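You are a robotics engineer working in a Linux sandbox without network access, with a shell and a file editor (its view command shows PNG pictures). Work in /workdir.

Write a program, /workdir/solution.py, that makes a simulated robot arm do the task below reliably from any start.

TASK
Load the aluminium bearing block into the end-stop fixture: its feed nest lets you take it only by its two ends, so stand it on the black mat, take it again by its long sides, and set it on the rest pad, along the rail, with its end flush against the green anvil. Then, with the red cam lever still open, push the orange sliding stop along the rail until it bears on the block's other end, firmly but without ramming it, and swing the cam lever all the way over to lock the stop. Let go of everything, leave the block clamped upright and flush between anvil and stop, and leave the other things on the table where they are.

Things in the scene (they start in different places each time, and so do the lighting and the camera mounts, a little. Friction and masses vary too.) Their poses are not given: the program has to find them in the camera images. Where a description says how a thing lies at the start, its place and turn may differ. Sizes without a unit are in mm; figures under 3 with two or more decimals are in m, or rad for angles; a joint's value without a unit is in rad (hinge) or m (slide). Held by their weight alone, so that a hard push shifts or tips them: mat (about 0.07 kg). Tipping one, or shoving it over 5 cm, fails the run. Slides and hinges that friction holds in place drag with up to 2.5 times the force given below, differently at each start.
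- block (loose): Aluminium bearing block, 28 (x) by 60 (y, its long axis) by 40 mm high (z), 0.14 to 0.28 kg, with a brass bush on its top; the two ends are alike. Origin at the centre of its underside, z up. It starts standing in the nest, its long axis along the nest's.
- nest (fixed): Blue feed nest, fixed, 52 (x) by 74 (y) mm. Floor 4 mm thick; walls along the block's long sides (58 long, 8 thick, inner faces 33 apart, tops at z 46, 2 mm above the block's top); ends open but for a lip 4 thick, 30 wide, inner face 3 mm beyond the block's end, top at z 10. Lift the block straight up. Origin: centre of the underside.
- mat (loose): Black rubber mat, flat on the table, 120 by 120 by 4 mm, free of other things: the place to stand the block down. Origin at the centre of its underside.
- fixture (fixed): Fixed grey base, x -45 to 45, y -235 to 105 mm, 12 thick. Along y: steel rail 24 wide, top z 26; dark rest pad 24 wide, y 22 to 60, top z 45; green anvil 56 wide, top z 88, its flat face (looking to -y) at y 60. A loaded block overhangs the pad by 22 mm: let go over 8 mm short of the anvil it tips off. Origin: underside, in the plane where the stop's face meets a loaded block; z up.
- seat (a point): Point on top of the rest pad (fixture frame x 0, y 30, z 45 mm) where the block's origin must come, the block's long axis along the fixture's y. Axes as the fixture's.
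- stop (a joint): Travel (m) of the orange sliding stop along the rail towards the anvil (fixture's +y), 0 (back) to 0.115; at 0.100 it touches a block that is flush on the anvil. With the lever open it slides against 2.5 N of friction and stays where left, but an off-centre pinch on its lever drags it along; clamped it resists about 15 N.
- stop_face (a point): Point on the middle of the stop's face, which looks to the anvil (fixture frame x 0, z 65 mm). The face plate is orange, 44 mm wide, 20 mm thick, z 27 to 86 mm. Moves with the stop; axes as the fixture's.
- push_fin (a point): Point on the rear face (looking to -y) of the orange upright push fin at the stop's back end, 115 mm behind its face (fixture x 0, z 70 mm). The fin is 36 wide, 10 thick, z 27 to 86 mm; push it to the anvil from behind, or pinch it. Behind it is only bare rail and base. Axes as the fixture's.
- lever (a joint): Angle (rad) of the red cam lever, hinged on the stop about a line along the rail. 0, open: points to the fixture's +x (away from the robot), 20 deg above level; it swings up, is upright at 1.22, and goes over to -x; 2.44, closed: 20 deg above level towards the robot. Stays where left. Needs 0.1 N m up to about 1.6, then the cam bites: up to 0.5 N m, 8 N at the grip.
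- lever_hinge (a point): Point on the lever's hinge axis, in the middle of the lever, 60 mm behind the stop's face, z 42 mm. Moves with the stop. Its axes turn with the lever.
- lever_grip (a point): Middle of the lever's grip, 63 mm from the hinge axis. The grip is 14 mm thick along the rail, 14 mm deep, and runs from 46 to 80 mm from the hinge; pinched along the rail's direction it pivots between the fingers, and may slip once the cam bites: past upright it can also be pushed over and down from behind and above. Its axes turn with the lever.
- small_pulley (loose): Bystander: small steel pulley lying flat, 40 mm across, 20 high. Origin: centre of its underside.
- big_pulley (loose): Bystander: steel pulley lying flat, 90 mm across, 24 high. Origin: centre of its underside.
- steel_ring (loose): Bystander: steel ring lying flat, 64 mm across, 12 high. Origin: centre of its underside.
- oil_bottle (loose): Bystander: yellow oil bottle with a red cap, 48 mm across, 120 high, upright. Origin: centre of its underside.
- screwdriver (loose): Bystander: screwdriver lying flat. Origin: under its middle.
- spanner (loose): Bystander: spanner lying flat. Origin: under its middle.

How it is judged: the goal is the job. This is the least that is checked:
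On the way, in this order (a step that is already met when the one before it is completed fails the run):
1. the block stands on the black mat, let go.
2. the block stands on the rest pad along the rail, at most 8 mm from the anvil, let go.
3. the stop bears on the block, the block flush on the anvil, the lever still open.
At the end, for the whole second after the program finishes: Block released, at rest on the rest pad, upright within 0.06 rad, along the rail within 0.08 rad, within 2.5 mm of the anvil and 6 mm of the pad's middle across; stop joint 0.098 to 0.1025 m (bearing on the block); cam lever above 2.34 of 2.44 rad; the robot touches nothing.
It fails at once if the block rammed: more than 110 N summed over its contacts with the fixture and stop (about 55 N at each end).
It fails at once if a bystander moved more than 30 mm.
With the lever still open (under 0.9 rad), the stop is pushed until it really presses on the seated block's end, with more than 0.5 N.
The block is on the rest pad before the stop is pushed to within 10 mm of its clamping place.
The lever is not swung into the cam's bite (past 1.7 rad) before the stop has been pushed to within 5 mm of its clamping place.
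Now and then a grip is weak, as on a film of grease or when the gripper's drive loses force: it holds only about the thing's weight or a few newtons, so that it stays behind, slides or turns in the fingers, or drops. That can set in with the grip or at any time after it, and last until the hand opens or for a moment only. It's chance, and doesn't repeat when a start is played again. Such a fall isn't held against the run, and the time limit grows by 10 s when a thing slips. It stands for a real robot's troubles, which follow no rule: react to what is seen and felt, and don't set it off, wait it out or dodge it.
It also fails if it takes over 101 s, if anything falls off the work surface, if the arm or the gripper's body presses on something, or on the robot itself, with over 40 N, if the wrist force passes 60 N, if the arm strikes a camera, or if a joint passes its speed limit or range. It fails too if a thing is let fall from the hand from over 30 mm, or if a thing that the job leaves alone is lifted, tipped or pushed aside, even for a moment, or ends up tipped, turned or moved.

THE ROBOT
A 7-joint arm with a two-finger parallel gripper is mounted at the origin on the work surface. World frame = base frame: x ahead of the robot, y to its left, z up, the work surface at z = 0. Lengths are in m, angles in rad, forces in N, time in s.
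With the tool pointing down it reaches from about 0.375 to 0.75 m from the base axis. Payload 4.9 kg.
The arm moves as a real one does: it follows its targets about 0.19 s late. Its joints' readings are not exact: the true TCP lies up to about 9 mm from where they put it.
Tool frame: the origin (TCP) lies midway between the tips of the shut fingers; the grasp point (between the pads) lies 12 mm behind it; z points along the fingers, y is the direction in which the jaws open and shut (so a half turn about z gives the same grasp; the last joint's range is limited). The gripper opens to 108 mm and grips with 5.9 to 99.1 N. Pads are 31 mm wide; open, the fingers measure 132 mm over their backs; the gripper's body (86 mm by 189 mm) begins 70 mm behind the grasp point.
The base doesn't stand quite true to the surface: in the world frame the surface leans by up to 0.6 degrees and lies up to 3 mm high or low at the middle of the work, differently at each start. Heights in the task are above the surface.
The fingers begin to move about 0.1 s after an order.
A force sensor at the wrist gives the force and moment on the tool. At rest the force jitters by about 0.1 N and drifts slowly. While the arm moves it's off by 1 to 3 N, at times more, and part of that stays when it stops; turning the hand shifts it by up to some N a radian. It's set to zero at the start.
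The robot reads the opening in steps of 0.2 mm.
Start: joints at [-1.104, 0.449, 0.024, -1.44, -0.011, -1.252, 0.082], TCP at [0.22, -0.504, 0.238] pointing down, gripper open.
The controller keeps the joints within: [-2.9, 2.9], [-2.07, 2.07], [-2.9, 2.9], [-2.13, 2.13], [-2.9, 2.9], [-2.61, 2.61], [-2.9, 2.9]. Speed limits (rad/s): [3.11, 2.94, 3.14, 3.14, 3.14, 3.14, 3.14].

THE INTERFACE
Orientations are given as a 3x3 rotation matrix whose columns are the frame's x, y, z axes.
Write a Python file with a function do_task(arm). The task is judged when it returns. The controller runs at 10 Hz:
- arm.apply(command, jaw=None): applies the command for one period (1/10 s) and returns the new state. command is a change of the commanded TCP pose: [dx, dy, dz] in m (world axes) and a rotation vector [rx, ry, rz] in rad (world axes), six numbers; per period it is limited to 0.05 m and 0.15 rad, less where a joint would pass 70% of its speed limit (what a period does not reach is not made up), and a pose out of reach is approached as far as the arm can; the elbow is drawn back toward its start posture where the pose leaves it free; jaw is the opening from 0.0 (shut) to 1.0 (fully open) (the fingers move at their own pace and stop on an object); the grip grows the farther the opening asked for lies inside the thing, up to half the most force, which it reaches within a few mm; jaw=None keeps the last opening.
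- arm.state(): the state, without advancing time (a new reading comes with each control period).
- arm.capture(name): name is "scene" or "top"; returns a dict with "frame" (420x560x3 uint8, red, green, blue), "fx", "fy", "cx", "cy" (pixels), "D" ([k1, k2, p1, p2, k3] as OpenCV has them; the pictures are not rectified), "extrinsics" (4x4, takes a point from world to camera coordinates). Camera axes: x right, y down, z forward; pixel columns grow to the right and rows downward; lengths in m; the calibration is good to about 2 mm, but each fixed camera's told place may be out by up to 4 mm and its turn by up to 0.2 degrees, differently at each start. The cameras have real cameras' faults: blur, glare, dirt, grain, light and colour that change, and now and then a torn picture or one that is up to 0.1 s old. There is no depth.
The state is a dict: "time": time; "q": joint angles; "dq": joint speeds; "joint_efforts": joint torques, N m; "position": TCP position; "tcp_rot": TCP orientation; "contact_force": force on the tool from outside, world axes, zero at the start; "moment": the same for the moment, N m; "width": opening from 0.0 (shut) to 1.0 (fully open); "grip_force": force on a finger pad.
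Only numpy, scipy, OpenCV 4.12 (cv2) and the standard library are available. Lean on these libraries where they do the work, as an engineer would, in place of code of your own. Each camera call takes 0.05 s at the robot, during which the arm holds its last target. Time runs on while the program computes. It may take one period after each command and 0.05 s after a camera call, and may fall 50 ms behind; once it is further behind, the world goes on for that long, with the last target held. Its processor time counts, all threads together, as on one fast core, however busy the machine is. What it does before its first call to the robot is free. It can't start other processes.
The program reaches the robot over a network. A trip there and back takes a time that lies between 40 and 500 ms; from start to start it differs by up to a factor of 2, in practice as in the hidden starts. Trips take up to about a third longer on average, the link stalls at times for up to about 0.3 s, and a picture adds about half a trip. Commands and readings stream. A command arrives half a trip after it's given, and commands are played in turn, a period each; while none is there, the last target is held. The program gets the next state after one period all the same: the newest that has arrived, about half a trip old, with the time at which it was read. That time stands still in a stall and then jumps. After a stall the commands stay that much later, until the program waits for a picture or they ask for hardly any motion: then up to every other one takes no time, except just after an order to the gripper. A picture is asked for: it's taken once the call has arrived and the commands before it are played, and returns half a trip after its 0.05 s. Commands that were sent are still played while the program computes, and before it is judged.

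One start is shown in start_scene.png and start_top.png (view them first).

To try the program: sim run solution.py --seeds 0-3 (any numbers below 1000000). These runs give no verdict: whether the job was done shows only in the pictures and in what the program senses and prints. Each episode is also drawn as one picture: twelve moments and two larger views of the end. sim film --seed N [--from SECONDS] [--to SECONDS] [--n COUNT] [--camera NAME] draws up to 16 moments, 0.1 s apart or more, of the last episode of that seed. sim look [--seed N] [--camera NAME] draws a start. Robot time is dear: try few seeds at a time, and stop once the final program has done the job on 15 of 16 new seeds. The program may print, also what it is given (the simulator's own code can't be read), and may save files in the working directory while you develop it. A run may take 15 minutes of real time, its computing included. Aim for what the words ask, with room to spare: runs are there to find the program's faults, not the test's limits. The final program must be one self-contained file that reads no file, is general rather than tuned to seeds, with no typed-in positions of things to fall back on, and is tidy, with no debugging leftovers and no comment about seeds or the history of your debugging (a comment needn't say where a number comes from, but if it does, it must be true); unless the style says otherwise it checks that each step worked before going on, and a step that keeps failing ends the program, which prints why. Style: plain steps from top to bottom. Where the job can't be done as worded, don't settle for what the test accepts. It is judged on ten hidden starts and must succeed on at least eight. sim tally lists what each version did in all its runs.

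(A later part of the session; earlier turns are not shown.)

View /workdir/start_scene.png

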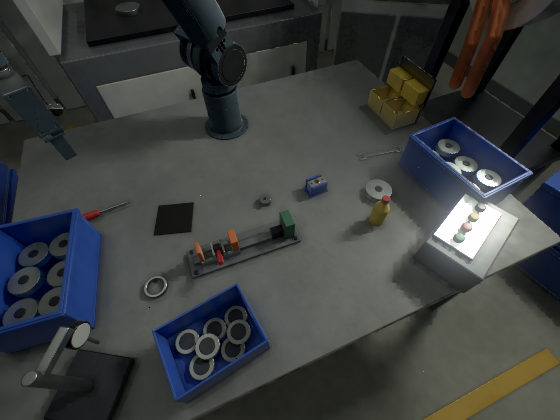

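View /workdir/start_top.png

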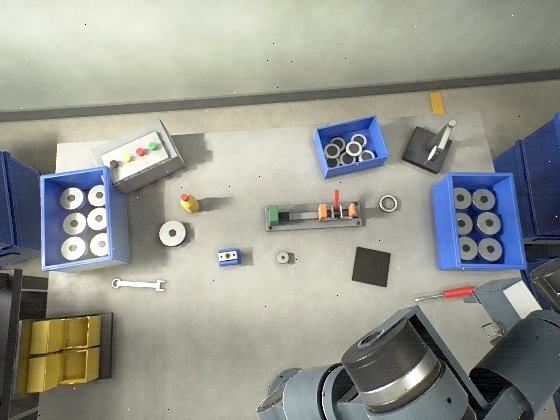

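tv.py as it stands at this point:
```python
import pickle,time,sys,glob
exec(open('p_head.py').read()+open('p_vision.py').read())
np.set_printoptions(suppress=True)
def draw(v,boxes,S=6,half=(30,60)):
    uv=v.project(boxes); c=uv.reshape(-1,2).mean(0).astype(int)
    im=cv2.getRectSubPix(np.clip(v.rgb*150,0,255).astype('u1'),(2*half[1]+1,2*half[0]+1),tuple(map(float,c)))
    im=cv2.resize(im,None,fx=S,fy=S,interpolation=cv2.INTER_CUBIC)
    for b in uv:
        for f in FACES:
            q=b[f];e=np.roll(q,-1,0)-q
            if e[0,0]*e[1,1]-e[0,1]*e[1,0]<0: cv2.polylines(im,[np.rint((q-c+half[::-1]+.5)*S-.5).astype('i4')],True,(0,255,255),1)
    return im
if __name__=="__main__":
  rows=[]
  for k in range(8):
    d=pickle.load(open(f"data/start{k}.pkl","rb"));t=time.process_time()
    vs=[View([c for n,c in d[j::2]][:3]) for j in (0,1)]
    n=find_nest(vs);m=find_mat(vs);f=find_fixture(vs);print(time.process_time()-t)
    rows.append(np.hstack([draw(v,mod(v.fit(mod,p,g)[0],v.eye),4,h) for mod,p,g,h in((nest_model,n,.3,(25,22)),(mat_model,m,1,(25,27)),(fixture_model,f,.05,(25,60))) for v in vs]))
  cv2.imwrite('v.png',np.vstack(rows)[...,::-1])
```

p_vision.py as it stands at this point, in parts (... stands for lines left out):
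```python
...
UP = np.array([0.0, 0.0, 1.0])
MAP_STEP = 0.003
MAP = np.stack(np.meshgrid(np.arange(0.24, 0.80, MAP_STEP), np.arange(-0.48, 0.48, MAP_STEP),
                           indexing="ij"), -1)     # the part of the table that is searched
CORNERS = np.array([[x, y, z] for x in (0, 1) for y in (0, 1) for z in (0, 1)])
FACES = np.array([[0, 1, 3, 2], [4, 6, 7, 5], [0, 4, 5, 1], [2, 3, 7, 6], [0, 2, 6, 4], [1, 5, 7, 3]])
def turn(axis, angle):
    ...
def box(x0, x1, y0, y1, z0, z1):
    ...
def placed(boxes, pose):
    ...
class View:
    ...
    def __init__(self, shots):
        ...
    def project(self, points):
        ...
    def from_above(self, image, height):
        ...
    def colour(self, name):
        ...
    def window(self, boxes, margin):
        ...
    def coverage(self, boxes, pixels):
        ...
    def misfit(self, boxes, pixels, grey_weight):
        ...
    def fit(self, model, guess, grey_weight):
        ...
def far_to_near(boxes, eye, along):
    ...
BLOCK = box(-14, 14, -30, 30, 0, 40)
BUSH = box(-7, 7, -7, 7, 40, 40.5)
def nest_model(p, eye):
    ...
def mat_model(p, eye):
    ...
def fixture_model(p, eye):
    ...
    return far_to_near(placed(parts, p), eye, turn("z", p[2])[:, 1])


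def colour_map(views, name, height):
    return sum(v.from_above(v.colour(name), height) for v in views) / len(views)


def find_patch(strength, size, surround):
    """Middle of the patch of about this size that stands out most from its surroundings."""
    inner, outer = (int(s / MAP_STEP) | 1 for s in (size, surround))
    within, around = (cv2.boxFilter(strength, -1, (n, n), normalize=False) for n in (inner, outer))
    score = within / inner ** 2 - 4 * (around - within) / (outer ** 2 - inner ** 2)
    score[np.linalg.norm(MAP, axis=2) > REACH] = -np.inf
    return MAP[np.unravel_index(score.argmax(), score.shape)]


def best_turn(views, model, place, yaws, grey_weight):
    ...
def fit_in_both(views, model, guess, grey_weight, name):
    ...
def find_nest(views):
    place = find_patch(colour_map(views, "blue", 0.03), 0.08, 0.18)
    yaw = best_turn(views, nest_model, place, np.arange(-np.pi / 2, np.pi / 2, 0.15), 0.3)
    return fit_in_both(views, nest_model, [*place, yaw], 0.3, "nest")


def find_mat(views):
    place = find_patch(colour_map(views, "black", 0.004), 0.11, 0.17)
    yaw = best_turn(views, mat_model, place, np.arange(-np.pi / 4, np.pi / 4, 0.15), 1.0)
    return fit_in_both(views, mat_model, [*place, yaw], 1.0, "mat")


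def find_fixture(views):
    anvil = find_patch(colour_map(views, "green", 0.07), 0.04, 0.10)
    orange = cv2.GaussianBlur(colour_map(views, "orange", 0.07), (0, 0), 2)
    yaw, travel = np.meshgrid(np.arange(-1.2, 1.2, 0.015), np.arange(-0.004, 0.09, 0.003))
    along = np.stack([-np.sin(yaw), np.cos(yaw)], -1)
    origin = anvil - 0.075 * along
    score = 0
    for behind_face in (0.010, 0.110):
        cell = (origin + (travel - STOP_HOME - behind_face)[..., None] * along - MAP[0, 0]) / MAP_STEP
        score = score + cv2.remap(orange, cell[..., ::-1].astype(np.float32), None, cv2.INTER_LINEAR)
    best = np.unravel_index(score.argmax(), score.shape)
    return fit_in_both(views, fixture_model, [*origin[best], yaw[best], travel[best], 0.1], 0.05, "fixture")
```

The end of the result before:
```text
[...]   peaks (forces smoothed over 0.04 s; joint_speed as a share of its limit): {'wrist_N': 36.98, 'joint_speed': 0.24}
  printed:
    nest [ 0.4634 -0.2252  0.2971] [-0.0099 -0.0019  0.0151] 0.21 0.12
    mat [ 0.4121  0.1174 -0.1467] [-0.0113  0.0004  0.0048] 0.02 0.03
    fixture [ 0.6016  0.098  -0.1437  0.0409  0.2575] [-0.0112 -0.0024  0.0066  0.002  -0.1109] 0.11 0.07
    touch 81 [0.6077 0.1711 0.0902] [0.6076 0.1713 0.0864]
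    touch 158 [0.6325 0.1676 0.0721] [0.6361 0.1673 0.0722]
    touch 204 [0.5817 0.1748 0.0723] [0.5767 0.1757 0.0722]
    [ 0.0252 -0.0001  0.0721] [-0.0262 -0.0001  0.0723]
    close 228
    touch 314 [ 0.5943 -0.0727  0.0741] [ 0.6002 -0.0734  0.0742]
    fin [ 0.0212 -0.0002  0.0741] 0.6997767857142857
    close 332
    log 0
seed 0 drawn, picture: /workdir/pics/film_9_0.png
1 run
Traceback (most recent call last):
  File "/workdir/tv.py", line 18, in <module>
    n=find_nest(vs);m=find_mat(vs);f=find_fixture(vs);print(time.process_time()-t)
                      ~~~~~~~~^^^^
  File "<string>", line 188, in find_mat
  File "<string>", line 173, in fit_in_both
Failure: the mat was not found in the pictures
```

```bash
cd /workdir; cat > pl.py <<'E'
import pickle,sys,numpy as np
np.set_printoptions(suppress=True,precision=1,linewidth=200,floatmode='fixed',sign=' ')
rows,shots=pickle.load(open(f"data/run{sys.argv[1]}.pkl","rb"))
p=shots[0][2]['position'].copy();P=[]
for c,j,s in rows: p=p+c[:3];P.append(p)
for a in sys.argv[2:]:
    i0,i1=a.split('-');print()
    for i,(c,j,s) in enumerate(rows):
        if float(i0)<=s['time']<=float(i1):
            print(i,"%.2f"%s['time'],s['position']*1e3,'lag',(P[i]-s['position'])*1e3,'F',s['contact_force'],'M',s['moment']*1e3//1,'j',None if j is None else round(j*108,1),'w %.1f g %.1f'%(s['width']*108,s['grip_force']))
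E
python3 pl.py 0 5.5-13 17-18.3 22-22.6 24-27.5 33-37.5
```

View /workdir/pics/film_9_0.png

```text

39 5.52 [ 560.6   90.1  205.5] lag [23.7 40.7 -3.2] F [-0.5 -0.8  1.0] M [18.0  1.0 -3.0] j 0 w 0.4 g 0.0
40 5.60 [ 567.3  101.9  204.8] lag [22.9 39.2 -3.1] F [ 0.1 -0.0  0.3] M [26.0 -8.0 -1.0] j 0 w 0.4 g 0.0
41 5.72 [ 576.0  117.1  203.9] lag [19.4 32.9 -2.7] F [ 0.7 -0.9  0.5] M [18.0 -3.0  7.0] j 0 w 0.4 g 0.0
42 5.80 [ 581.6  127.0  203.3] lag [18.1 30.4 -2.5] F [ 0.8 -0.1  0.1] M [ 25.0   1.0   5.0] j 0 w 0.4 g 0.0
43 5.92 [ 588.8  139.2  202.6] lag [14.3 24.2 -2.1] F [ 0.8 -0.3  0.5] M [16.0 -5.0 -4.0] j 0 w 0.4 g 0.0
44 6.02 [ 594.2  148.1  201.8] lag [11.4 19.6 -1.6] F [ 0.3  0.4  0.2] M [27.0 -5.0 -4.0] j 0 w 0.4 g 0.0
45 6.11 [ 598.3  155.0  201.1] lag [ 8.8 15.4 -1.1] F [ 0.5  0.1  0.2] M [31.0  3.0 -2.0] j 0 w 0.4 g 0.0
46 6.22 [ 602.1  161.6  200.6] lag [ 5.5  9.7 -0.6] F [ 0.3 -0.9  0.3] M [20.0 -8.0  5.0] j 0 w 0.4 g 0.0
47 6.32 [ 604.7  166.3  200.3] lag [ 2.9  5.0 -7.4] F [ 0.0 -0.4  0.2] M [ 29.0 -11.0   4.0] j None w 0.4 g 0.0
48 6.40 [ 606.1  169.1  200.1] lag [  1.6   2.2 -25.0] F [ 0.3  0.0 -0.2] M [ 34.0   2.0   3.0] j None w 0.4 g 0.0
49 6.51 [ 607.1  170.3  198.6] lag [  0.5   1.0 -46.6] F [-0.7 -0.4  0.5] M [12.0 28.0 -6.0] j None w 0.4 g 0.0
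50 6.62 [ 608.7  170.7  190.8] lag [ -1.1   0.6 -61.9] F [ 0.3  0.2  1.4] M [ 17.0 -14.0   3.0] j None w 0.4 g 0.0
51 6.71 [ 608.6  170.8  176.4] lag [ -1.0   0.5 -65.3] F [ 1.2 -0.1  1.5] M [ 19.0   0.0   8.0] j None w 0.4 g 0.0
52 6.82 [ 608.4  170.8  154.2] lag [ -0.8   0.5 -50.2] F [ 0.7 -0.5 -0.1] M [11.0 -4.0  1.0] j None w 0.4 g 0.0
53 6.91 [ 608.1  170.7  134.9] lag [ -0.5   0.6 -30.9] F [-0.4  0.4  0.2] M [ 19.0 -11.0  -3.0] j None w 0.4 g 0.0
54 6.99 [ 607.5  170.6  120.2] lag [  0.1   0.7 -16.2] F [ 0.7 -0.3 -0.6] M [  5.0  13.0   5.0] j None w 0.4 g 0.0
55 7.10 [ 607.1  170.6  109.1] lag [ 0.5  0.7 -5.1] F [ 0.4  0.2 -0.5] M [ 11.0  15.0   3.0] j None w 0.4 g 0.0
56 7.22 [ 607.7  170.9  106.0] lag [-0.1  0.4 -2.0] F [ 0.2  0.1 -0.2] M [14.0 -1.0 -4.0] j None w 0.4 g 0.0
57 7.30 [ 608.0  171.1  105.6] lag [-0.4  0.2 -1.6] F [ 0.5  0.0  0.0] M [ 8.0  0.0 -3.0] j None w 0.4 g 0.0
58 7.42 [ 608.0  171.2  105.2] lag [-0.4  0.1 -1.2] F [ 0.2 -0.0 -0.0] M [ 3.0  3.0  5.0] j None w 0.4 g 0.0
59 7.52 [ 607.8  171.1  104.7] lag [-0.2  0.2 -1.5] F [ 0.5 -0.1  0.0] M [ 4.0 -2.0  3.0] j None w 0.4 g 0.0
60 7.61 [ 607.6  171.1  104.4] lag [ 0.0  0.2 -2.0] F [ 0.5 -0.0 -0.0] M [  9.0 -13.0  -6.0] j None w 0.4 g 0.0
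61 7.71 [ 607.5  171.0  103.9] lag [ 0.2  0.3 -2.3] F [ 0.4  0.1  0.1] M [13.0 -6.0  5.0] j None w 0.4 g 0.0
62 7.82 [ 607.5  171.1  103.3] lag [ 0.1  0.2 -2.5] F [ 0.6  0.3  0.0] M [ 4.0 -8.0  0.0] j None w 0.4 g 0.0
63 7.91 [ 607.6  171.1  102.6] lag [-0.0  0.2 -2.6] F [ 0.4  0.1  0.2] M [ 4.0 -9.0  9.0] j None w 0.4 g 0.0
64 8.03 [ 607.8  171.2  101.8] lag [-0.2  0.1 -2.6] F [ 0.5 -0.2 -0.0] M [ 2.0  1.0  2.0] j None w 0.4 g 0.0
65 8.10 [ 607.9  171.2  101.3] lag [-0.3  0.1 -2.9] F [ 0.7  0.3  0.3] M [ 2.0 -3.0 13.0] j None w 0.4 g 0.0
66 8.22 [ 607.9  171.2  100.3] lag [-0.3  0.1 -2.8] F [ 0.2 -0.0  0.3] M [11.0 -2.0  1.0] j None w 0.4 g 0.0
67 8.32 [ 607.8  171.2   99.5] lag [-0.1  0.1 -2.7] F [ 0.3 -0.0  0.2] M [ 9.0  5.0  4.0] j None w 0.4 g 0.0
68 8.43 [ 607.7  171.2   98.6] lag [-0.1  0.1 -2.6] F [ 0.4 -0.2  0.2] M [-2.0  4.0  3.0] j None w 0.4 g 0.0
69 8.51 [ 607.7  171.2   97.9] lag [-0.1  0.1 -2.7] F [ 0.3  0.2  0.1] M [ 2.0 -6.0  2.0] j None w 0.4 g 0.0
70 8.60 [ 607.7  171.1   97.2] lag [-0.1  0.2 -2.8] F [ 0.4 -0.2  0.1] M [ 2.0  1.0  0.0] j None w 0.4 g 0.0
71 8.72 [ 607.7  171.1   96.2] lag [-0.1  0.2 -2.6] F [ 0.4 -0.2  0.4] M [15.0  7.0 -1.0] j None w 0.4 g 0.0
72 8.81 [ 607.7  171.1   95.5] lag [-0.1  0.2 -2.7] F [ 0.4 -0.2  0.1] M [-1.0 -6.0  0.0] j None w 0.4 g 0.0
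73 8.92 [ 607.7  171.1   94.6] lag [-0.1  0.2 -2.6] F [ 0.2 -0.1  0.2] M [12.0 -4.0 -2.0] j None w 0.4 g 0.0
74 9.02 [ 607.7  171.1   93.8] lag [-0.0  0.2 -2.6] F [ 0.3 -0.1  0.3] M [ 5.0  4.0  4.0] j None w 0.4 g 0.0
75 9.11 [ 607.7  171.1   93.1] lag [-0.1  0.2 -2.7] F [ 0.0 -0.3  0.2] M [ 3.0 -3.0  0.0] j None w 0.4 g 0.0
76 9.22 [ 607.7  171.1   92.2] lag [-0.1  0.2 -2.6] F [ 0.2 -0.5  0.1] M [ 7.0  2.0  3.0] j None w 0.4 g 0.0
77 9.31 [ 607.7  171.1   91.5] lag [-0.1  0.2 -2.7] F [ 0.3 -0.4  0.2] M [ 4.0  8.0 -3.0] j None w 0.4 g 0.0
78 9.42 [ 607.7  171.1   90.6] lag [-0.1  0.2 -2.6] F [ 0.4 -0.1  0.1] M [-1.0  3.0  5.0] j None w 0.4 g 0.0
79 9.45 [ 607.7  171.1   90.3] lag [-0.1  0.2 -3.2] F [ 0.3 -0.1  0.1] M [ 4.0  4.0 -5.0] j None w 0.4 g 0.0
80 9.60 [ 607.7  171.1   90.2] lag [-0.1  0.2 -3.8] F [-3.3 -0.1 14.0] M [ 193.0  856.0   40.0] j None w 0.4 g 6.9
81 9.72 [ 607.7  171.1   90.1] lag [-0.1  0.2 -3.7] F [-5.7 -0.1 21.2] M [  248.0  1367.0    49.0] j None w 0.4 g 10.6
82 9.81 [ 607.7  171.1   90.1] lag [-0.1  0.2 -3.7] F [-7.7 -0.2 27.6] M [  304.0  1818.0    56.0] j None w 0.4 g 13.7
83 9.93 [ 607.7  171.1   90.1] lag [-0.1  0.2 -3.7] F [-8.9 -0.2 32.2] M [  338.0  2169.0    73.0] j None w 0.4 g 16.1
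84 10.02 [ 607.7  171.1   90.1] lag [-0.1  0.2 -3.7] F [-9.7 -0.2 33.9] M [  347.0  2242.0    77.0] j None w 0.4 g 16.8
85 10.12 [ 607.7  171.1   90.1] lag [-0.1  0.2 -3.7] F [-9.2 -0.2 34.7] M [  376.0  2241.0    72.0] j None w 0.4 g 17.2
86 10.21 [ 607.7  171.1   90.1] lag [-0.1  0.2 -3.7] F [-9.3  0.0 35.0] M [  392.0  2202.0    66.0] j None w 0.4 g 17.5
87 10.32 [ 607.7  171.1   90.1] lag [-0.1  0.2 -3.7] F [-9.1 -0.1 35.5] M [  415.0  2146.0    60.0] j None w 0.4 g 17.7
88 10.39 [ 607.7  171.1   90.1] lag [-0.1  0.2 -3.7] F [-8.8  0.2 35.6] M [  438.0  2097.0    55.0] j None w 0.4 g 17.9
89 10.52 [ 607.7  171.1   90.1] lag [-0.1  0.2 -3.7] F [-8.9  0.2 35.7] M [  425.0  2122.0    65.0] j None w 0.4 g 17.8
90 10.62 [ 607.7  171.1   90.1] lag [-0.1  0.2 -3.7] F [-9.0  0.2 36.0] M [  420.0  2132.0    62.0] j None w 0.4 g 17.8
91 10.71 [ 607.7  171.1   90.1] lag [-0.1  0.2  1.1] F [-9.1  0.1 35.7] M [  421.0  2158.0    57.0] j None w 0.4 g 17.9
92 10.81 [ 607.7  171.1   90.0] lag [-0.1  0.2 11.7] F [-9.1  0.1 36.0] M [  417.0  2165.0    73.0] j None w 0.4 g 17.9
93 10.90 [ 607.7  171.1   90.1] lag [-0.1  0.2 22.3] F [-7.3 -0.2 27.7] M [  267.0  1765.0    48.0] j None w 0.4 g 13.7
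94 11.02 [ 607.3  171.0   90.9] lag [  0.3   0.3  26.3] F [ 0.7 -0.2 -0.8] M [ 21.0 -19.0  -1.0] j None w 0.4 g 0.0
95 11.11 [ 606.5  170.7   96.5] lag [  1.1   0.6  20.7] F [ 0.0 -0.8 -1.1] M [ -4.0  25.0 -10.0] j 108 w 0.4 g 0.0
96 11.20 [ 607.4  171.1  105.6] lag [  0.3   0.2  11.5] F [-0.2  0.5 -0.2] M [ 16.0   0.0   1.0] j 108 w 0.4 g 0.0
97 11.32 [ 608.1  171.4  114.1] lag [-0.5 -0.1  3.1] F [-0.1 -0.5  0.5] M [ 8.0 13.0 -2.0] j 108 w 2.5 g 0.0
98 11.42 [ 607.9  171.3  116.3] lag [-0.3  0.0  0.8] F [ 0.2 -0.5 -0.1] M [  8.0   9.0  11.0] j 108 w 13.9 g 0.0
99 11.52 [ 607.6  171.1  116.6] lag [ 0.0  0.2  0.5] F [ 0.3 -0.1 -0.2] M [ 9.0  6.0 -4.0] j 108 w 26.9 g 0.0
100 11.61 [ 607.5  171.2  116.8] lag [ 0.1  0.1  0.4] F [ 0.2 -0.1 -0.2] M [ 15.0   9.0   4.0] j 108 w 38.8 g 0.0
101 11.71 [ 607.5  171.3  116.9] lag [ 0.1  0.0  0.3] F [ 0.3 -0.0  0.0] M [12.0 14.0 -6.0] j 108 w 52.1 g 0.0
102 11.82 [ 607.5  171.3  116.9] lag [ 0.1 -0.0  0.2] F [ 0.5 -0.2 -0.3] M [30.0 -2.0  6.0] j 108 w 66.5 g 0.0
103 11.93 [ 607.6  171.2  117.0] lag [ 0.0  0.1  0.2] F [ 0.3 -0.2 -0.1] M [11.0 -5.0 -2.0] j 108 w 80.8 g 0.0
104 12.01 [ 607.7  170.9  117.1] lag [-0.1  0.4  0.1] F [ 0.5 -0.3 -0.4] M [ 4.0 -4.0  4.0] j 108 w 92.0 g 0.0
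105 12.10 [ 607.7  170.8  117.2] lag [-0.1  0.5 -0.0] F [ 0.4 -0.2 -0.4] M [ 6.0  6.0 -7.0] j 108 w 103.7 g 0.0
106 12.22 [ 607.7  171.0  117.3] lag [-0.1  0.3 -0.1] F [ 0.2  0.2 -0.1] M [ 7.0  1.0  3.0] j 108 w 107.7 g 0.0
107 12.32 [ 607.7  171.1  117.3] lag [-0.1  0.2 -0.1] F [ 0.5 -0.0 -0.3] M [11.0  3.0 -3.0] j 108 w 107.9 g 0.0
108 12.42 [ 607.7  171.1  117.3] lag [-0.1  0.2 -0.2] F [ 0.2  0.0 -0.4] M [ 7.0  4.0 -7.0] j 108 w 107.9 g 0.0
109 12.50 [ 607.7  171.1  117.4] lag [-0.1  0.2 -2.7] F [ 0.5 -0.0 -0.0] M [ 9.0  5.0 -1.0] j None w 107.9 g 0.0
110 12.62 [ 607.7  171.1  117.4] lag [-0.1  0.2 -9.1] F [ 0.5 -0.0 -0.1] M [17.0  6.0 -6.0] j None w 107.9 g 0.0
111 12.72 [ 607.7  171.1  117.4] lag [ -0.1   0.2 -17.9] F [ 0.1  0.0  0.0] M [  5.0  34.0   0.0] j None w 107.9 g 0.0
112 12.82 [ 608.6  171.4  116.1] lag [ -1.0  -0.1 -26.2] F [ 0.4 -0.1  0.3] M [ 16.0 -16.0   8.0] j None w 107.9 g 0.0
113 12.92 [ 608.4  171.3  110.7] lag [ -0.8  -0.0 -29.6] F [ 0.3 -0.4  0.2] M [-5.0  8.0 -5.0] j None w 107.9 g 0.0

154 17.02 [ 631.1  167.8   72.3] lag [ 2.6 -0.2 -0.1] F [ 0.3 -0.1  0.0] M [ 1.0  3.0  5.0] j None w 107.9 g 0.0
155 17.11 [ 631.9  167.7   72.3] lag [ 2.7 -0.2 -0.1] F [ 0.2  0.1  0.5] M [ 3.0  5.0 -4.0] j None w 107.9 g 0.0
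156 17.22 [ 632.5  167.6   72.3] lag [ 2.8 -0.2 -0.1] F [-1.2  0.8  0.5] M [ 208.0  409.0    0.0] j None w 107.9 g 0.9
157 17.32 [ 632.5  167.6   72.1] lag [ 3.6 -0.4  0.0] F [-4.1  0.5  2.3] M [  207.0  1110.0    52.0] j None w 107.9 g 2.3
158 17.41 [ 632.6  167.6   72.1] lag [ 3.6 -0.3  0.1] F [-7.1  0.9  3.8] M [  309.0  1850.0    90.0] j None w 107.9 g 3.8
159 17.52 [ 632.6  167.6   72.0] lag [ 3.6 -0.4  0.2] F [-10.1   1.3   5.4] M [  402.0  2509.0   120.0] j None w 107.9 g 5.2
160 17.62 [ 632.6  167.6   71.9] lag [ 3.6 -0.4  0.3] F [-11.8   1.3   6.8] M [  467.0  2984.0   144.0] j None w 107.9 g 6.1
161 17.70 [ 632.6  167.6   71.8] lag [ 3.6 -0.4  0.3] F [-12.5   1.4   7.0] M [  468.0  3105.0   147.0] j None w 108.1 g 6.4
162 17.82 [ 632.6  167.6   71.8] lag [ 3.6 -0.4  0.3] F [-12.9   1.3   7.0] M [  477.0  3158.0   155.0] j None w 108.1 g 6.5
163 17.92 [ 632.5  167.6   71.8] lag [ 3.6 -0.4  0.3] F [-12.9   1.4   7.0] M [  467.0  3166.0   150.0] j None w 108.1 g 6.6
164 18.01 [ 632.6  167.6   71.8] lag [ 3.6 -0.4  0.3] F [-12.9   1.3   7.0] M [  465.0  3174.0   156.0] j None w 108.1 g 6.6
165 18.10 [ 632.6  167.6   71.8] lag [ 3.6 -0.4  0.3] F [-12.7   1.2   6.7] M [  465.0  3180.0   150.0] j None w 108.1 g 6.6
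166 18.22 [ 632.5  167.6   71.8] lag [ 3.6 -0.4  0.4] F [-12.8   1.3   7.0] M [  475.0  3167.0   150.0] j None w 108.1 g 6.6

204 22.02 [ 581.7  174.9   72.2] lag [-4.9  0.8 -0.0] F [ 12.5  -1.8 -10.8] M [ -212.0 -2008.0   127.0] j None w 107.9 g 6.0
205 22.09 [ 581.7  174.9   72.1] lag [-4.9  0.8  0.1] F [ 16.6  -2.3 -14.3] M [ -264.0 -2691.0   161.0] j None w 107.9 g 8.1
206 22.15 [ 581.7  174.9   72.0] lag [-4.9  0.8  0.1] F [ 19.4  -2.5 -17.5] M [ -298.0 -3190.0   193.0] j None w 107.9 g 9.6
207 22.15 [ 581.7  174.9   72.0] lag [-4.9  0.8  0.1] F [ 19.4  -2.5 -17.5] M [ -298.0 -3190.0   193.0] j None w 107.9 g 9.6
208 22.41 [ 581.7  174.9   71.9] lag [-5.0  0.8  0.3] F [ 23.7  -2.8 -20.2] M [ -316.0 -3848.0   234.0] j None w 107.9 g 11.5
209 22.51 [ 581.7  174.9   71.9] lag [-5.0  0.8  0.3] F [ 23.7  -2.6 -20.1] M [ -315.0 -3872.0   233.0] j None w 107.9 g 11.6

225 24.06 [ 610.6  170.8   72.4] lag [ 0.5 -0.0 -0.3] F [ 0.2  0.0 -0.3] M [ 11.0   0.0   0.0] j None w 107.9 g 0.0
226 24.06 [ 610.6  170.8   72.4] lag [ 0.5 -0.0 -0.3] F [ 0.2  0.0 -0.3] M [ 11.0   0.0   0.0] j None w 107.9 g 0.0
227 24.32 [ 611.1  170.7   72.4] lag [ 0.0  0.1 -0.2] F [ 0.3  0.1 -0.1] M [ 8.0  5.0 -1.0] j None w 107.9 g 0.0
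228 24.41 [ 611.1  170.7   72.4] lag [-0.0  0.1 -0.2] F [ 0.2  0.2 -0.0] M [ 5.0  5.0  3.0] j 76.0 w 107.9 g 0.0
229 24.50 [ 611.1  170.7   72.3] lag [-0.0  0.1 -0.2] F [ 0.3 -0.2 -0.2] M [ 6.0 -1.0 -4.0] j 75.0 w 107.9 g 0.0
230 24.60 [ 611.1  170.6   72.3] lag [-0.0  0.2 -0.1] F [ 0.4  0.0  0.0] M [ 11.0   4.0   2.0] j 74.0 w 105.2 g 0.0
231 24.69 [ 611.1  170.7   72.3] lag [-0.1  0.2 -0.2] F [ 0.3 -0.0 -0.0] M [17.0  7.0 -7.0] j 73.0 w 94.7 g 0.0
232 24.82 [ 611.1  170.6   72.3] lag [-0.1  0.2 -0.1] F [ 0.1 -0.1 -0.0] M [14.0 -1.0  3.0] j 72.0 w 78.7 g 0.0
233 24.92 [ 611.2  170.6   72.3] lag [-0.1  0.2 -0.2] F [ 0.2 -0.0 -0.0] M [  9.0  12.0   4.0] j 71.0 w 73.9 g 0.0
234 25.02 [ 611.2  170.6   72.3] lag [-0.1  0.2 -0.1] F [ 0.2  0.2  0.1] M [ 5.0  6.0  5.0] j 70.0 w 72.4 g 0.0
235 25.11 [ 611.2  170.6   72.3] lag [-0.1  0.2 -0.1] F [ 0.2 -0.1 -0.3] M [ 10.0  10.0   4.0] j 69.0 w 71.4 g 0.0
236 25.22 [ 611.2  170.7   72.3] lag [-0.1  0.2 -0.1] F [ 0.3 -0.1  0.1] M [18.0  9.0 -2.0] j 68.0 w 70.3 g 0.0
237 25.32 [ 611.2  170.7   72.3] lag [-0.1  0.1 -0.1] F [ 0.4 -0.0 -0.1] M [15.0  9.0 -1.0] j 67.0 w 69.3 g 0.0
238 25.42 [ 611.2  170.6   72.3] lag [-0.1  0.2 -0.1] F [ 0.4  0.0 -0.0] M [ 19.0  10.0   0.0] j 66.0 w 68.2 g 0.0
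239 25.52 [ 611.2  170.7   72.3] lag [-0.1  0.1 -0.1] F [ 0.3  0.2 -0.2] M [  9.0  13.0   6.0] j 65.0 w 67.2 g 0.0
240 25.62 [ 611.2  170.7   72.3] lag [-0.1  0.1 -0.1] F [ 0.4 -0.1 -0.2] M [  8.0  16.0   0.0] j 64.0 w 66.3 g 0.0
241 25.72 [ 611.2  170.7   72.3] lag [-0.1  0.2 -0.1] F [ 0.1  0.2 -0.2] M [ 5.0  4.0  7.0] j 63.0 w 65.3 g 0.0
242 25.78 [ 611.1  170.7   72.3] lag [-0.0  0.1 -0.1] F [-2.0  1.3  0.7] M [ 263.0  550.0    5.0] j 62.0 w 64.7 g 1.2
243 25.78 [ 611.1  170.7   72.3] lag [-0.0  0.1 -0.1] F [-2.0  1.3  0.7] M [ 263.0  550.0    5.0] j 61.0 w 64.7 g 1.2
244 25.99 [ 610.1  170.8   72.2] lag [ 1.0 -0.0 -0.0] F [-7.3  3.1  5.6] M [  819.0  1799.0    13.0] j 60.0 w 62.6 g 3.9
245 26.12 [ 609.9  170.9   72.2] lag [ 1.2 -0.0  0.0] F [-7.5  2.6  6.4] M [  694.0  1879.0    38.0] j None w 62.1 g 4.1
246 26.21 [ 609.5  170.9   72.1] lag [ 1.6 -0.1  0.0] F [-9.3  3.0  8.7] M [  838.0  2345.0    59.0] j None w 61.3 g 5.0
247 26.32 [ 609.0  171.0   72.1] lag [ 2.1 -0.2  0.1] F [-11.3   3.6  11.0] M [  990.0  2836.0    67.0] j None w 60.3 g 6.0
248 26.39 [ 608.9  171.0   72.0] lag [ 2.2 -0.2  0.1] F [-11.3   3.8  11.4] M [  987.0  2868.0    66.0] j None w 60.3 g 6.1
249 26.52 [ 608.9  171.0   72.1] lag [ 2.2 -0.2  0.1] F [-11.4   3.7  11.4] M [  968.0  2848.0    65.0] j None w 60.0 g 6.0
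250 26.62 [ 608.9  171.0   72.1] lag [ 2.2 -0.2  0.1] F [-11.3   3.4  11.3] M [  941.0  2846.0    76.0] j None w 60.0 g 6.0
251 26.72 [ 608.9  171.0   72.1] lag [ 2.2 -0.2  0.1] F [-11.1   3.3  11.4] M [  900.0  2849.0    68.0] j None w 60.0 g 6.0
252 26.82 [ 608.9  171.0   72.1] lag [ 2.2 -0.2  0.1] F [-11.1   3.1  11.5] M [  882.0  2846.0    79.0] j None w 60.0 g 6.0
253 26.92 [ 608.9  171.0   72.1] lag [ 2.2 -0.2  0.1] F [-11.2   3.0  11.5] M [  849.0  2835.0    88.0] j 108 w 60.0 g 6.0
254 26.92 [ 608.9  171.0   72.1] lag [ 2.2 -0.2  0.1] F [-11.2   3.0  11.5] M [  849.0  2835.0    88.0] j 108 w 60.0 g 6.0
255 26.92 [ 608.9  171.0   72.1] lag [ 2.2 -0.2  0.1] F [-11.2   3.0  11.5] M [  849.0  2835.0    88.0] j 108 w 60.0 g 6.0
256 27.19 [ 610.7  171.1   72.1] lag [ 0.4 -0.3  0.1] F [ 0.7  0.0  0.9] M [ 16.0 -79.0   1.0] j 108 w 64.7 g 0.0
257 27.32 [ 611.1  171.0   72.1] lag [-0.0 -0.2  0.1] F [ 0.2  0.1 -0.1] M [ 16.0   5.0   9.0] j 108 w 80.0 g 0.0
258 27.41 [ 611.1  170.9   72.1] lag [-0.6 -0.0  7.9] F [ 0.2 -0.1  0.2] M [ 11.0   1.0   7.0] j None w 92.0 g 0.0

314 33.02 [594.4 -72.7  74.0] lag [ 5.8 -0.6  0.2] F [-8.6  2.1  5.2] M [  516.0  2067.0    27.0] j None w 75.8 g 4.4
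315 33.10 [594.4 -72.8  73.9] lag [ 5.8 -0.6  0.3] F [-11.2   2.9   7.2] M [  693.0  2750.0    33.0] j None w 75.8 g 5.9
316 33.23 [594.5 -72.8  73.7] lag [ 5.8 -0.6  0.4] F [-14.9   3.9   9.6] M [  941.0  3745.0    35.0] j None w 75.8 g 8.0
317 33.32 [594.5 -72.8  73.6] lag [ 5.7 -0.6  0.5] F [-16.8   4.0  11.5] M [ 1065.0  4193.0    39.0] j None w 75.8 g 8.9
318 33.41 [594.5 -72.8  73.6] lag [ 5.7 -0.6  0.5] F [-17.3   4.4  11.2] M [ 1097.0  4328.0    45.0] j None w 75.8 g 9.2
319 33.50 [594.5 -72.8  73.6] lag [ 5.7 -0.6  0.5] F [-17.6   4.4  11.4] M [ 1098.0  4369.0    32.0] j None w 75.8 g 9.3
320 33.61 [594.5 -72.8  73.6] lag [ 5.7 -0.6  0.6] F [-17.8   4.4  11.2] M [ 1085.0  4399.0    34.0] j None w 75.8 g 9.4
321 33.72 [594.5 -72.8  73.6] lag [ 5.7 -0.6  0.6] F [-17.6   4.5  11.2] M [ 1103.0  4400.0    38.0] j None w 75.8 g 9.4
322 33.81 [594.5 -72.8  73.6] lag [ 5.7 -0.6  0.5] F [-17.9   4.5  11.4] M [ 1098.0  4417.0    35.0] j None w 75.8 g 9.4
323 33.89 [594.5 -72.8  73.6] lag [ 5.7 -0.6  0.6] F [-17.9   4.4  11.7] M [ 1116.0  4436.0    37.0] j None w 75.8 g 9.4
324 34.01 [594.5 -72.8  73.6] lag [ 1.5  0.0  0.6] F [-17.9   4.4  11.7] M [ 1121.0  4459.0    34.0] j None w 75.8 g 9.5
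325 34.12 [594.5 -72.8  73.6] lag [-7.9  1.4  0.6] F [-18.0   4.5  12.1] M [ 1112.0  4491.0    40.0] j None w 75.8 g 9.5
326 34.22 [594.4 -72.8  73.5] lag [-17.3   2.7   0.6] F [-13.2   3.0  14.0] M [  817.0  3469.0    43.0] j None w 75.8 g 7.0
327 34.32 [594.1 -72.8  73.3] lag [-21.1   3.4   0.9] F [ 1.4 -0.4 -0.6] M [ -13.0 -113.0   -5.0] j None w 75.6 g 0.0
328 34.39 [589.6 -72.3  73.2] lag [-16.7   2.8   0.9] F [ 0.2 -0.5 -0.2] M [  3.0 -52.0  -3.0] j None w 75.6 g 0.0
329 34.39 [589.6 -72.3  73.2] lag [-16.7   2.8   0.9] F [ 0.2 -0.5 -0.2] M [  3.0 -52.0  -3.0] j None w 75.6 g 0.0
330 34.61 [576.0 -70.2  74.9] lag [-3.0  0.7 -0.7] F [-0.2 -0.2  0.2] M [ 16.0  37.0  10.0] j None w 75.6 g 0.0
331 34.72 [574.4 -69.8  74.7] lag [-1.4  0.3 -0.6] F [ 0.4 -0.0  0.5] M [ 16.0   3.0   2.0] j None w 75.6 g 0.0
332 34.81 [573.6 -69.7  74.2] lag [-0.7  0.2 -0.1] F [ 0.7  0.1  0.1] M [ 6.0 -8.0 -5.0] j 30.0 w 75.6 g 0.0
333 34.90 [573.2 -69.7  74.0] lag [-0.3  0.2  0.1] F [ 0.2 -0.2  0.1] M [  0.0 -14.0   8.0] j 30.0 w 75.6 g 0.0
334 35.01 [573.1 -69.7  74.1] lag [-0.2  0.2  0.1] F [ 0.7 -0.1  0.0] M [ 10.0 -10.0   1.0] j 30.0 w 75.6 g 0.0
335 35.12 [573.1 -69.7  74.2] lag [-0.1  0.2 -0.0] F [ 0.8 -0.1  0.0] M [ 10.0 -11.0  -2.0] j 30.0 w 66.3 g 0.0
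336 35.20 [573.0 -69.7  74.2] lag [-0.1  0.2 -0.1] F [ 0.4  0.0  0.1] M [11.0 -8.0  6.0] j 30.0 w 55.8 g 0.0
337 35.30 [573.0 -69.7  74.3] lag [-0.1  0.2 -0.1] F [ 0.4  0.0  0.1] M [ 5.0 -8.0  7.0] j 30.0 w 42.6 g 0.0
338 35.42 [574.8 -69.8  74.3] lag [-1.9  0.3 -0.2] F [ 8.5 -1.7 -8.6] M [ -352.0 -1509.0   -44.0] j 30.0 w 35.7 g 49.6
339 35.52 [574.8 -69.8  74.3] lag [-1.9  0.3 -0.2] F [ 8.5 -1.7 -8.3] M [ -354.0 -1524.0   -44.0] j 30.0 w 35.7 g 49.6
340 35.62 [574.8 -69.8  74.3] lag [-1.9  0.3 -0.2] F [ 8.4 -2.4 -8.3] M [ -497.0 -1499.0   -45.0] j 30.0 w 35.7 g 49.6
341 35.71 [574.8 -69.8  74.3] lag [-1.9  0.3 -0.2] F [ 8.6 -2.3 -8.6] M [ -449.0 -1535.0   -45.0] j 30.0 w 35.7 g 49.6
342 35.83 [574.8 -69.8  74.3] lag [-1.9  0.3 -0.2] F [ 8.8 -2.0 -9.1] M [ -439.0 -1601.0   -54.0] j 30.0 w 35.7 g 49.6
343 35.92 [574.8 -69.8  74.3] lag [-1.9  0.3 -0.2] F [ 9.0 -2.2 -9.1] M [ -486.0 -1647.0   -59.0] j 30.0 w 35.7 g 49.6
344 35.99 [574.8 -69.8  74.3] lag [-1.9  0.3 -0.2] F [ 9.0 -2.2 -9.3] M [ -464.0 -1643.0   -56.0] j 108 w 35.7 g 49.6
345 36.12 [574.8 -69.8  74.3] lag [-1.9  0.3 -0.2] F [ 9.1 -2.3 -9.5] M [ -481.0 -1644.0   -53.0] j 108 w 35.7 g 49.6
346 36.21 [574.8 -69.8  74.3] lag [-1.9  0.3 -0.2] F [ 9.2 -2.6 -9.8] M [ -478.0 -1659.0   -46.0] j 108 w 35.7 g 49.6
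347 36.32 [573.2 -69.7  74.3] lag [-0.2  0.2 -0.2] F [ 0.1 -0.1 -0.1] M [ 11.0  37.0   2.0] j 108 w 44.9 g 0.0
348 36.42 [573.1 -69.7  74.3] lag [-0.2  0.2 -0.2] F [ 0.2  0.2 -0.1] M [ 4.0  2.0 -1.0] j 108 w 57.5 g 0.0
349 36.51 [573.1 -69.7  74.3] lag [-0.2  0.2 -0.2] F [ 0.4 -0.2  0.0] M [10.0 -7.0 -2.0] j 108 w 69.7 g 0.0
350 36.62 [573.0 -69.6  74.4] lag [-0.1  0.1 -0.2] F [ 0.2  0.1  0.1] M [15.0 -1.0 -4.0] j 108 w 84.0 g 0.0
351 36.72 [573.0 -69.7  74.4] lag [-0.1  0.2 -0.2] F [ 0.3 -0.0 -0.0] M [ 1.0 -5.0  8.0] j 108 w 97.4 g 0.0
352 37.31 [572.9 -69.7  74.4] lag [ 0.0  0.2  8.9] F [ 0.5 -0.0  0.0] M [13.0 -5.0  4.0] j None w 107.9 g 0.0
353 37.42 [572.6 -69.6  74.4] lag [  0.3   0.2  28.8] F [ 0.5  0.2 -0.4] M [ 10.0 -17.0   8.0] j None w 107.9 g 0.0
```

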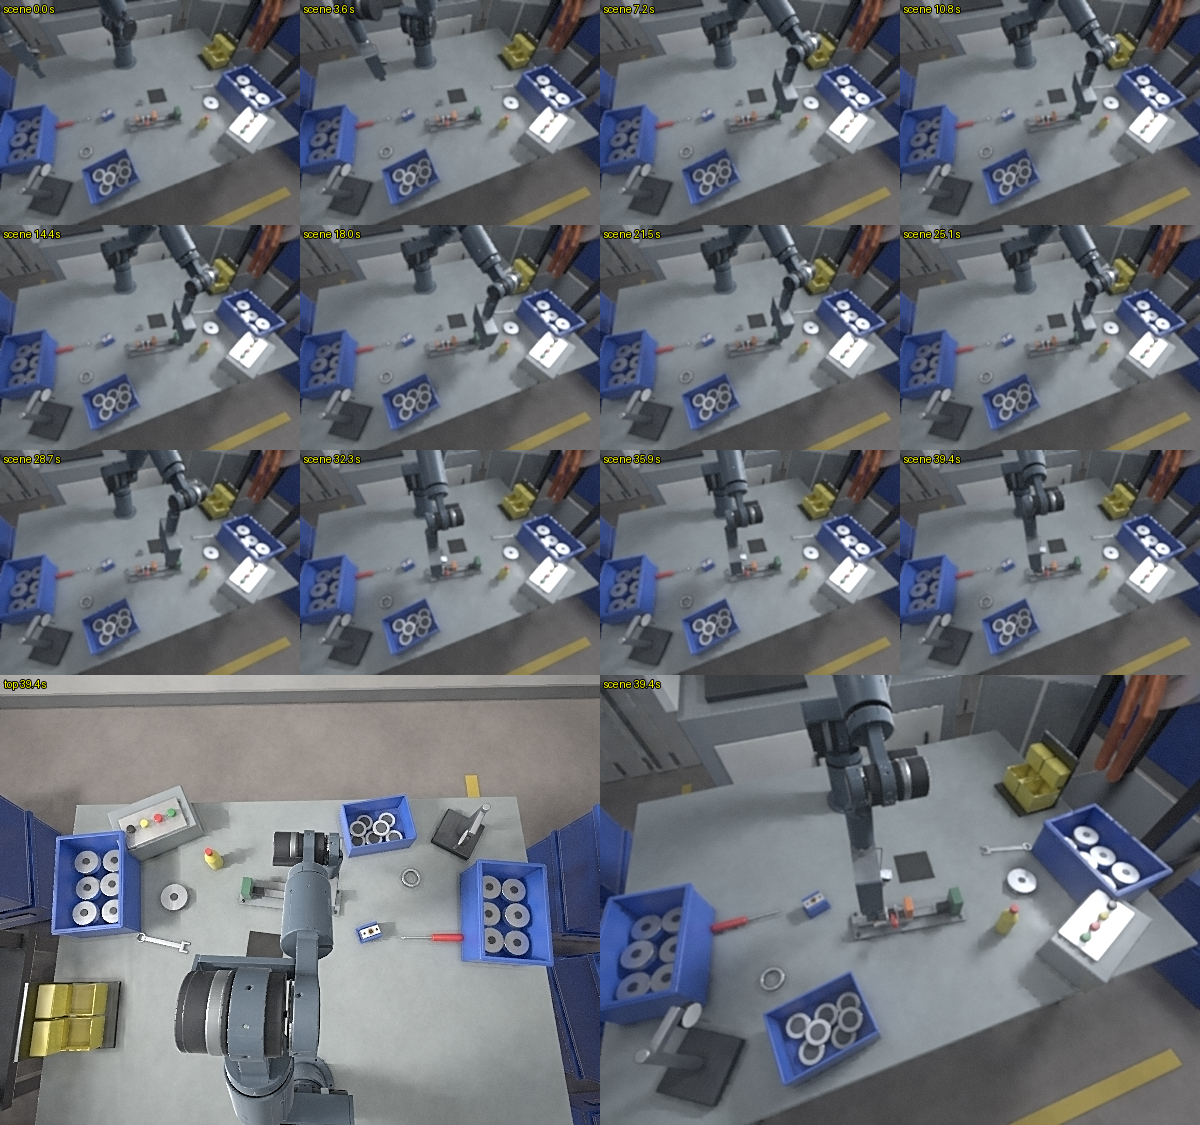

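```bash
cd /workdir; python3 - <<'E'
s=open('p_vision.py').read()
s=s.replace("def find_patch(strength, size, surround):","def find_patch(strength, size, surround, penalty):").replace("- 4 * (around","- penalty * (around")
s=s.replace("0.08, 0.18)","0.08, 0.18, 4)").replace("0.11, 0.17)","0.11, 0.17, 1)").replace("0.04, 0.10)","0.04, 0.10, 1)")
open('p_vision.py','w').write(s)
E
OMP_NUM_THREADS=1 python3 tv.py | grep -v '^0'
cat > p_hand.py <<'E'


# ------------------------------------------------------------------ moving

def pointing_down(yaw):
    """Tool orientation whose jaws close along the y axis of a frame turned by yaw."""
    return turn("z", yaw) @ np.diag([1.0, -1.0, -1.0])


class Hand:
    """The arm, driven by the pose and opening that are asked of its gripper."""

    def __init__(self, arm):
        self.arm = arm
        self.state = arm.state()
        self.target = self.position.copy()
        self.rotation = self.state["tcp_rot"].copy()
        self.held_width = None

    position = property(lambda self: self.state["position"])
    force = property(lambda self: self.state["contact_force"])
    width = property(lambda self: self.state["width"] * FULL_OPENING)

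    def step(self, target=None, rotation=None, opening=None):
        """One control period. Raises Slip if what was held is gone."""
        target = self.target if target is None else target
        rotation = self.rotation if rotation is None else rotation
        command = np.r_[target - self.target, Rotation.from_matrix(rotation @ self.rotation.T).as_rotvec()]
        self.state = self.arm.apply(command, None if opening is None else min(opening / FULL_OPENING, 1.0))
        self.target, self.rotation = np.array(target), rotation
        if self.held_width and self.width < self.held_width - 0.003:
            self.held_width = None
            raise Slip("it slipped out of the fingers")

    def settle(self, tolerance=0.0008):
        """Waits for the arm to catch up with its target."""
        for _ in range(12):
            self.step()
            if np.linalg.norm(self.position - self.target) < tolerance and abs(self.state["dq"]).max() < 0.05:
                return

    def facing(self, yaw, place):
        """Of the two half turns that give this grasp at this place, the nearer one within the wrist's range."""
        bearing = np.arctan2(place[1], place[0])
        now = np.arctan2(self.rotation[1, 0], self.rotation[0, 0])
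        options = [y for y in yaw + np.pi * np.arange(-3, 4) if abs(y - bearing) < 2.2 and abs(y) < 2.6]
        return pointing_down(min(options, key=lambda y: abs(y - now)))

    def move(self, *points, rotation=None, speed=0.3, opening=None):
        """A smooth move through the points; backs off and raises Setback if something is in the way."""
        path = np.array([self.target, *points])
        along = np.r_[0, np.cumsum(np.linalg.norm(np.diff(path, axis=0), axis=1) + 1e-9)]
        start = self.rotation
        twist = Rotation.from_matrix((start if rotation is None else rotation) @ start.T).as_rotvec()
        periods = int(max(15 * along[-1] / speed, 20 * np.sqrt(along[-1]), 11 * np.linalg.norm(twist))) + 1
        force = self.force
        for u in np.arange(1, periods + 1) / periods:
            u = u * u * (3 - 2 * u)
            self.step(np.array([np.interp(u * along[-1], along, c) for c in path.T]),
                      Rotation.from_rotvec(u * twist).as_matrix() @ start, opening)
            if np.linalg.norm(self.force) > np.linalg.norm(force) + 20:
                self.step(self.position + np.clip(self.force, -20, 20) / 5000)
                raise Setback("the hand ran into something")

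    def touch(self, direction, distance, force=4.0, keep=0.0):
        """Feels along a direction and returns the TCP's place at the contact, or None if there is none.

        The target leads the last reading by only so much, which bounds the force however late readings are.
        It ends with the target `keep` beyond the contact."""
        lead = 0.003 if abs(direction[2]) > 0.5 else 0.006
        self.settle(0.0015)
        start, free = self.target, self.force
        for _ in range(int(6 * distance / lead) + 20):
            reached = (self.position - start) @ direction
            if (free - self.force) @ direction > force:
                contact = self.position
                self.step(start + (reached + keep) * direction)
                return contact
            if reached > distance:
                break
            self.step(start + min((self.target - start) @ direction + lead / 3, reached + lead) * direction)
        self.step(start + reached * direction)
        return None

    def open(self, opening):
        """Lets go, and waits until the fingers are about this far apart."""
        self.held_width = None
        for _ in range(25):
            self.step(opening=opening)
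            if abs(self.width - opening) < 0.006 and self.state["grip_force"] < 2:
                return
        raise Setback("the fingers did not move to the opening asked for")

    def grip(self, width, play=0.0):
        """Closes on a thing of this width. One that is fixed and up to `play` off the middle draws the hand along."""
        across = self.rotation[:, 1]
        opening = min(width + 2 * play, self.width)
        while play and opening > width - 0.002:
            opening = max(opening - 0.002, min(self.width - 0.012, opening))
            self.step(self.target + (self.position - self.target) @ across * across, opening=opening)
        gripping = 0
        for _ in range(20):
            shift = (self.position - self.target) @ across if play else 0.0
            self.step(self.target + shift * across, opening=width - 0.007)
            gripping = gripping + 1 if self.state["grip_force"] > 3 and self.width < width + 0.0015 else 0
            if gripping == 2 or self.width < width - 0.004:
                break
        if abs(self.width - width) > 0.002:
            raise Setback(f"the fingers closed to {1000 * self.width:.1f} mm, not {1000 * width:.0f} mm")
        self.held_width = width
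E
cat > p_head.py <<'E'
import cv2
import numpy as np
from scipy.optimize import least_squares
from scipy.spatial.transform import Rotation

FULL_OPENING = 0.108
REACH = 0.76
LEVER_REST = np.radians(20)
STOP_HOME = 0.100


class Failure(Exception):
    pass

class Setback(Exception):
    pass

class Slip(Setback):
    pass

E
cat > p_exp.py <<'E'

def do_task(arm):
    np.set_printoptions(suppress=True,precision=4)
    vs=[View([arm.capture(n) for _ in range(3)]) for n in ("top","scene")]
    n=find_nest(vs);m=find_mat(vs);f=find_fixture(vs)
    h=Hand(arm)
    def log(*a): print("%.1f"%h.state["time"],*a)
    def snap():
        for k in ("top","scene"): arm.capture(k)
    Rf=turn("z",f[2]);O=np.array([f[0],f[1],0]);O0=O.copy()
    F=lambda x,y,z:Rf@np.array([x,y,z])/1000+O
    I=lambda p:(p-O)@Rf*1000
    ex,ey=Rf[:,0],Rf[:,1]
    h.move(F(0,75,170),rotation=h.facing(f[2]+np.pi/2,O),speed=.45,opening=.025);h.move(F(0,75,102))
    c=h.touch(-UP,.03,keep=-.006);O[2]=c[2]-.088;log("z",O[2])
    h.open(.09);h.move(F(0,75,72));h.settle();h.grip(.056,.012);d=I(h.position)[0]/1000;O+=d*ex;log("x",d,h.force)
    h.open(.08);h.move(F(0,75,130))
    off=O-O0;off[2]/=2
    N=np.array([n[0],n[1],0])+off
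    h.move(N+.12*UP,rotation=h.facing(n[2],N),opening=.1);h.move(N+.021*UP,speed=.15);h.settle()
    h.grip(.06,.012);a=h.rotation[:,1];d=(h.position-N)@a*a;log("nest",d,h.force,h.width);off+=d;O+=d@ey*ey
    z0=h.target[2]
    h.move(h.target+.056*UP,speed=.08)
    M=np.array([m[0],m[1],0])+off
    def route(b):
        a,b=I(h.target),I(b);return F(min(a[0],-95),*a[1:]),F(min(b[0],-95),*b[1:]),F(*b)
    M[2]=h.target[2]
    h.move(*route(M),speed=.2,rotation=h.facing(n[2],M));M[2]=z0+.02;h.move(M,speed=.1)
    c=h.touch(-UP,.035,keep=.0002);log("mat",c[2]-z0,c)
    h.open(.08);M=h.target.copy();h.move(M+.05*UP)
    h.move(M+.06*UP,rotation=h.facing(n[2]+np.pi/2,M),opening=.07);snap()
    h.move(M-.004*UP);c=h.touch(-UP,.03,keep=-.01);log("h",M[2]-c[2]);h.grip(.028);log(h.width)
    P=F(0,16,45+10+14)
    h.move(np.r_[h.target[:2],P[2]],speed=.1)
    h.move(*route(P),speed=.2,rotation=h.facing(f[2]+np.pi/2,P))
    c=h.touch(ey,.03,force=3,keep=-.0015);log("anvil",I(c));O+=(I(c)[1]-30)/1000*ey
    c=h.touch(-UP,.02,keep=0);log("pad",I(c))
    c=h.touch(ey,.005,force=4,keep=.0003);log("flush",I(c))
    h.open(.05);h.move(F(0,30,110));snap()
    y=f[3]*1000-215-12-9
    h.move(F(0,y,115),rotation=h.facing(f[2],O),opening=0);h.move(F(0,y,62),speed=.15)
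    h.move(F(0,-127-6,62),speed=.06)
    c=h.touch(ey,.015,force=6,keep=-.005);log("fin",I(c));
    h.move(F(0,-135,110))
    def arc(a,r=65): return F(r*np.cos(a+LEVER_REST),-59,30+r*np.sin(a+LEVER_REST))
    a0=f[4];p=arc(a0)
    h.move(np.r_[p[:2],h.target[2]],opening=.034);h.move(p,speed=.15);h.settle();h.grip(.014);log("lever",I(h.position),h.force)
    h.move(*[arc(a) for a in np.linspace(a0,2.44,30)],speed=.05);h.settle();log("swung",I(h.position),h.force)
    h.open(.03);h.move(F(-70,-60,95));h.open(0.002)
    c=h.touch(-UP,.03,force=15,keep=-.005);log("press",I(c))
    h.move(F(-70,-60,160));h.settle();snap()
E
cat p_head.py p_vision.py p_hand.py p_exp.py p_log.py > exp.py; sim run exp.py --seeds 0
```

```text
nest [ 0.4634 -0.2252  0.2971] [-0.0099 -0.0019  0.016 ] 0.21 0.12
mat [ 0.4121  0.1174 -0.1466] [-0.0114  0.0004  0.0051] 0.02 0.03
fixture [ 0.6016  0.0976 -0.1444  0.0413  0.2553] [-0.0111 -0.0022  0.0053  0.0018 -0.1064] 0.11 0.07
nest [ 0.4381 -0.1108  0.7297] [ 0.0058 -0.0061 -0.0017] 0.31 0.07
mat [0.5104 0.1301 0.0747] [ 0.007  -0.0074 -0.0021] 0.06 0.06
fixture [ 0.6543  0.0836 -0.0657  0.0141  0.2278] [ 0.0064 -0.0073 -0.0215  0.0011 -0.2162] 0.12 0.06
nest [ 0.4262 -0.1003 -0.0073] [ 0.0055  0.0009 -0.0052] 0.22 0.11
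mat [0.4794 0.2496 0.1129] [ 0.0071 -0.002  -0.0002] 0.02 0.01
fixture [ 0.6197  0.0391  0.1221 -0.0002  0.2214] [ 0.0039 -0.0014  0.0039  0.003  -0.0918] 0.09 0.06
nest [ 0.4536  0.0921 -0.1359] [-0.0015  0.0033  0.0137] 0.24 0.16
mat [ 0.374  -0.2957 -0.0393] [0.0016 0.0021 0.0001] 0.06 0.04
fixture [0.6062 0.0621 0.0492 0.0435 0.1732] [ 0.0006  0.0014 -0.0096  0.0011  0.0071] 0.11 0.05
nest [ 0.4338 -0.2063 -0.3481] [ 0.0037 -0.0021  0.0162] 0.28 0.14
mat [0.3718 0.2001 0.1746] [ 0.0007 -0.002   0.0088] 0.03 0.05
fixture [0.5378 0.1542 0.0771 0.0246 0.2209] [-0.0002 -0.0002  0.0084 -0.0007 -0.1111] 0.12 0.09
nest [0.5315 0.1176 0.1818] [0.0008 0.002  0.0122] 0.3 0.22
mat [ 0.4046 -0.2975 -0.2658] [0.0019 0.0021 0.0032] 0.04 0.05
fixture [ 0.5458 -0.103   0.1023  0.0276  0.0626] [0.0014 0.002  0.0036 0.0006 0.0327] 0.1 0.06
nest [ 0.518  -0.1245 -0.7433] [0.0019 0.0042 0.0085] 0.28 0.16
mat [ 0.4558  0.3008 -0.0189] [0.0003 0.0041 0.0038] 0.02 0.02
fixture [ 0.6012  0.2042 -0.1357  0.0393  0.2923] [-0.001   0.0039  0.0176  0.0002 -0.1004] 0.09 0.05
nest [0.5515 0.2367 0.4545] [-0.0037  0.0048  0.0415] 0.36 0.18
mat [ 0.4093 -0.2834  0.126 ] [-0.0051  0.0012  0.0045] 0.05 0.02
fixture [ 0.5777  0.0087 -0.0543  0.0398  0.1347] [-0.0056  0.0014  0.0053  0.0012  0.1799] 0.13 0.06
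seed 0: ran (59.83 s, 0.28 s of it while the program computed)
  peaks (forces smoothed over 0.04 s; joint_speed as a share of its limit): {'wrist_N': 52.36, 'joint_speed': 0.54}
  printed:
    nest [ 0.4634 -0.2252  0.2971] [-0.0099 -0.0019  0.0151] 0.21 0.12
    mat [ 0.4121  0.1174 -0.1467] [-0.0113  0.0004  0.0048] 0.02 0.03
    fixture [ 0.6015  0.098  -0.1435  0.0409  0.2548] [-0.0112 -0.0024  0.0064  0.002  -0.1082] 0.11 0.07
    7.4 z 0.002234479199193687
    10.7 x -0.00046852628627184665 [-2.909   0.3591  2.1586]
    17.9 nest [-0.0005  0.0014  0.    ] [-2.6718  9.009   5.1993] 0.06004084821428571
    26.9 mat 0.0019641486948174976 [0.4067 0.1189 0.0241]
    34.7 h 0.018276695585206892
    35.5 0.02792109375
    40.9 anvil [-0.2906 32.0978 68.9268]
    44.3 pad [ 0.2351 28.3219 54.2596]
    45.1 flush [ 0.4451 30.1697 54.3773]
    52.0 fin [  -0.0632 -127.0254   62.1026]
    55.2 lever [ 54.9797 -59.944   64.5897] [-2.6211 -3.506   0.5934]
    Traceback (most recent call last):
      File "/workdir/exp.py", line 383, in do_task
        try: _do_task(l)
             ~~~~~~~~^^^
      File "/workdir/exp.py", line 367, in do_task
        h.move(*[arc(a) for a in np.linspace(a0,2.44,30)],speed=.05);h.settle();log("swung",I(h.position),h.force)
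        ~~~~~~^^^^^^^^^^^^^^^^^^^^^^^^^^^^^^^^^^^^^^^^^^^^^^^^^^^^^^
      File "/workdir/exp.py", line 272, in move
        raise Setback("the hand ran into something")
    program.Setback: the hand ran into something
    
    log 1
seed 0 drawn, picture: /workdir/pics/film_10_0.png
1 run
```

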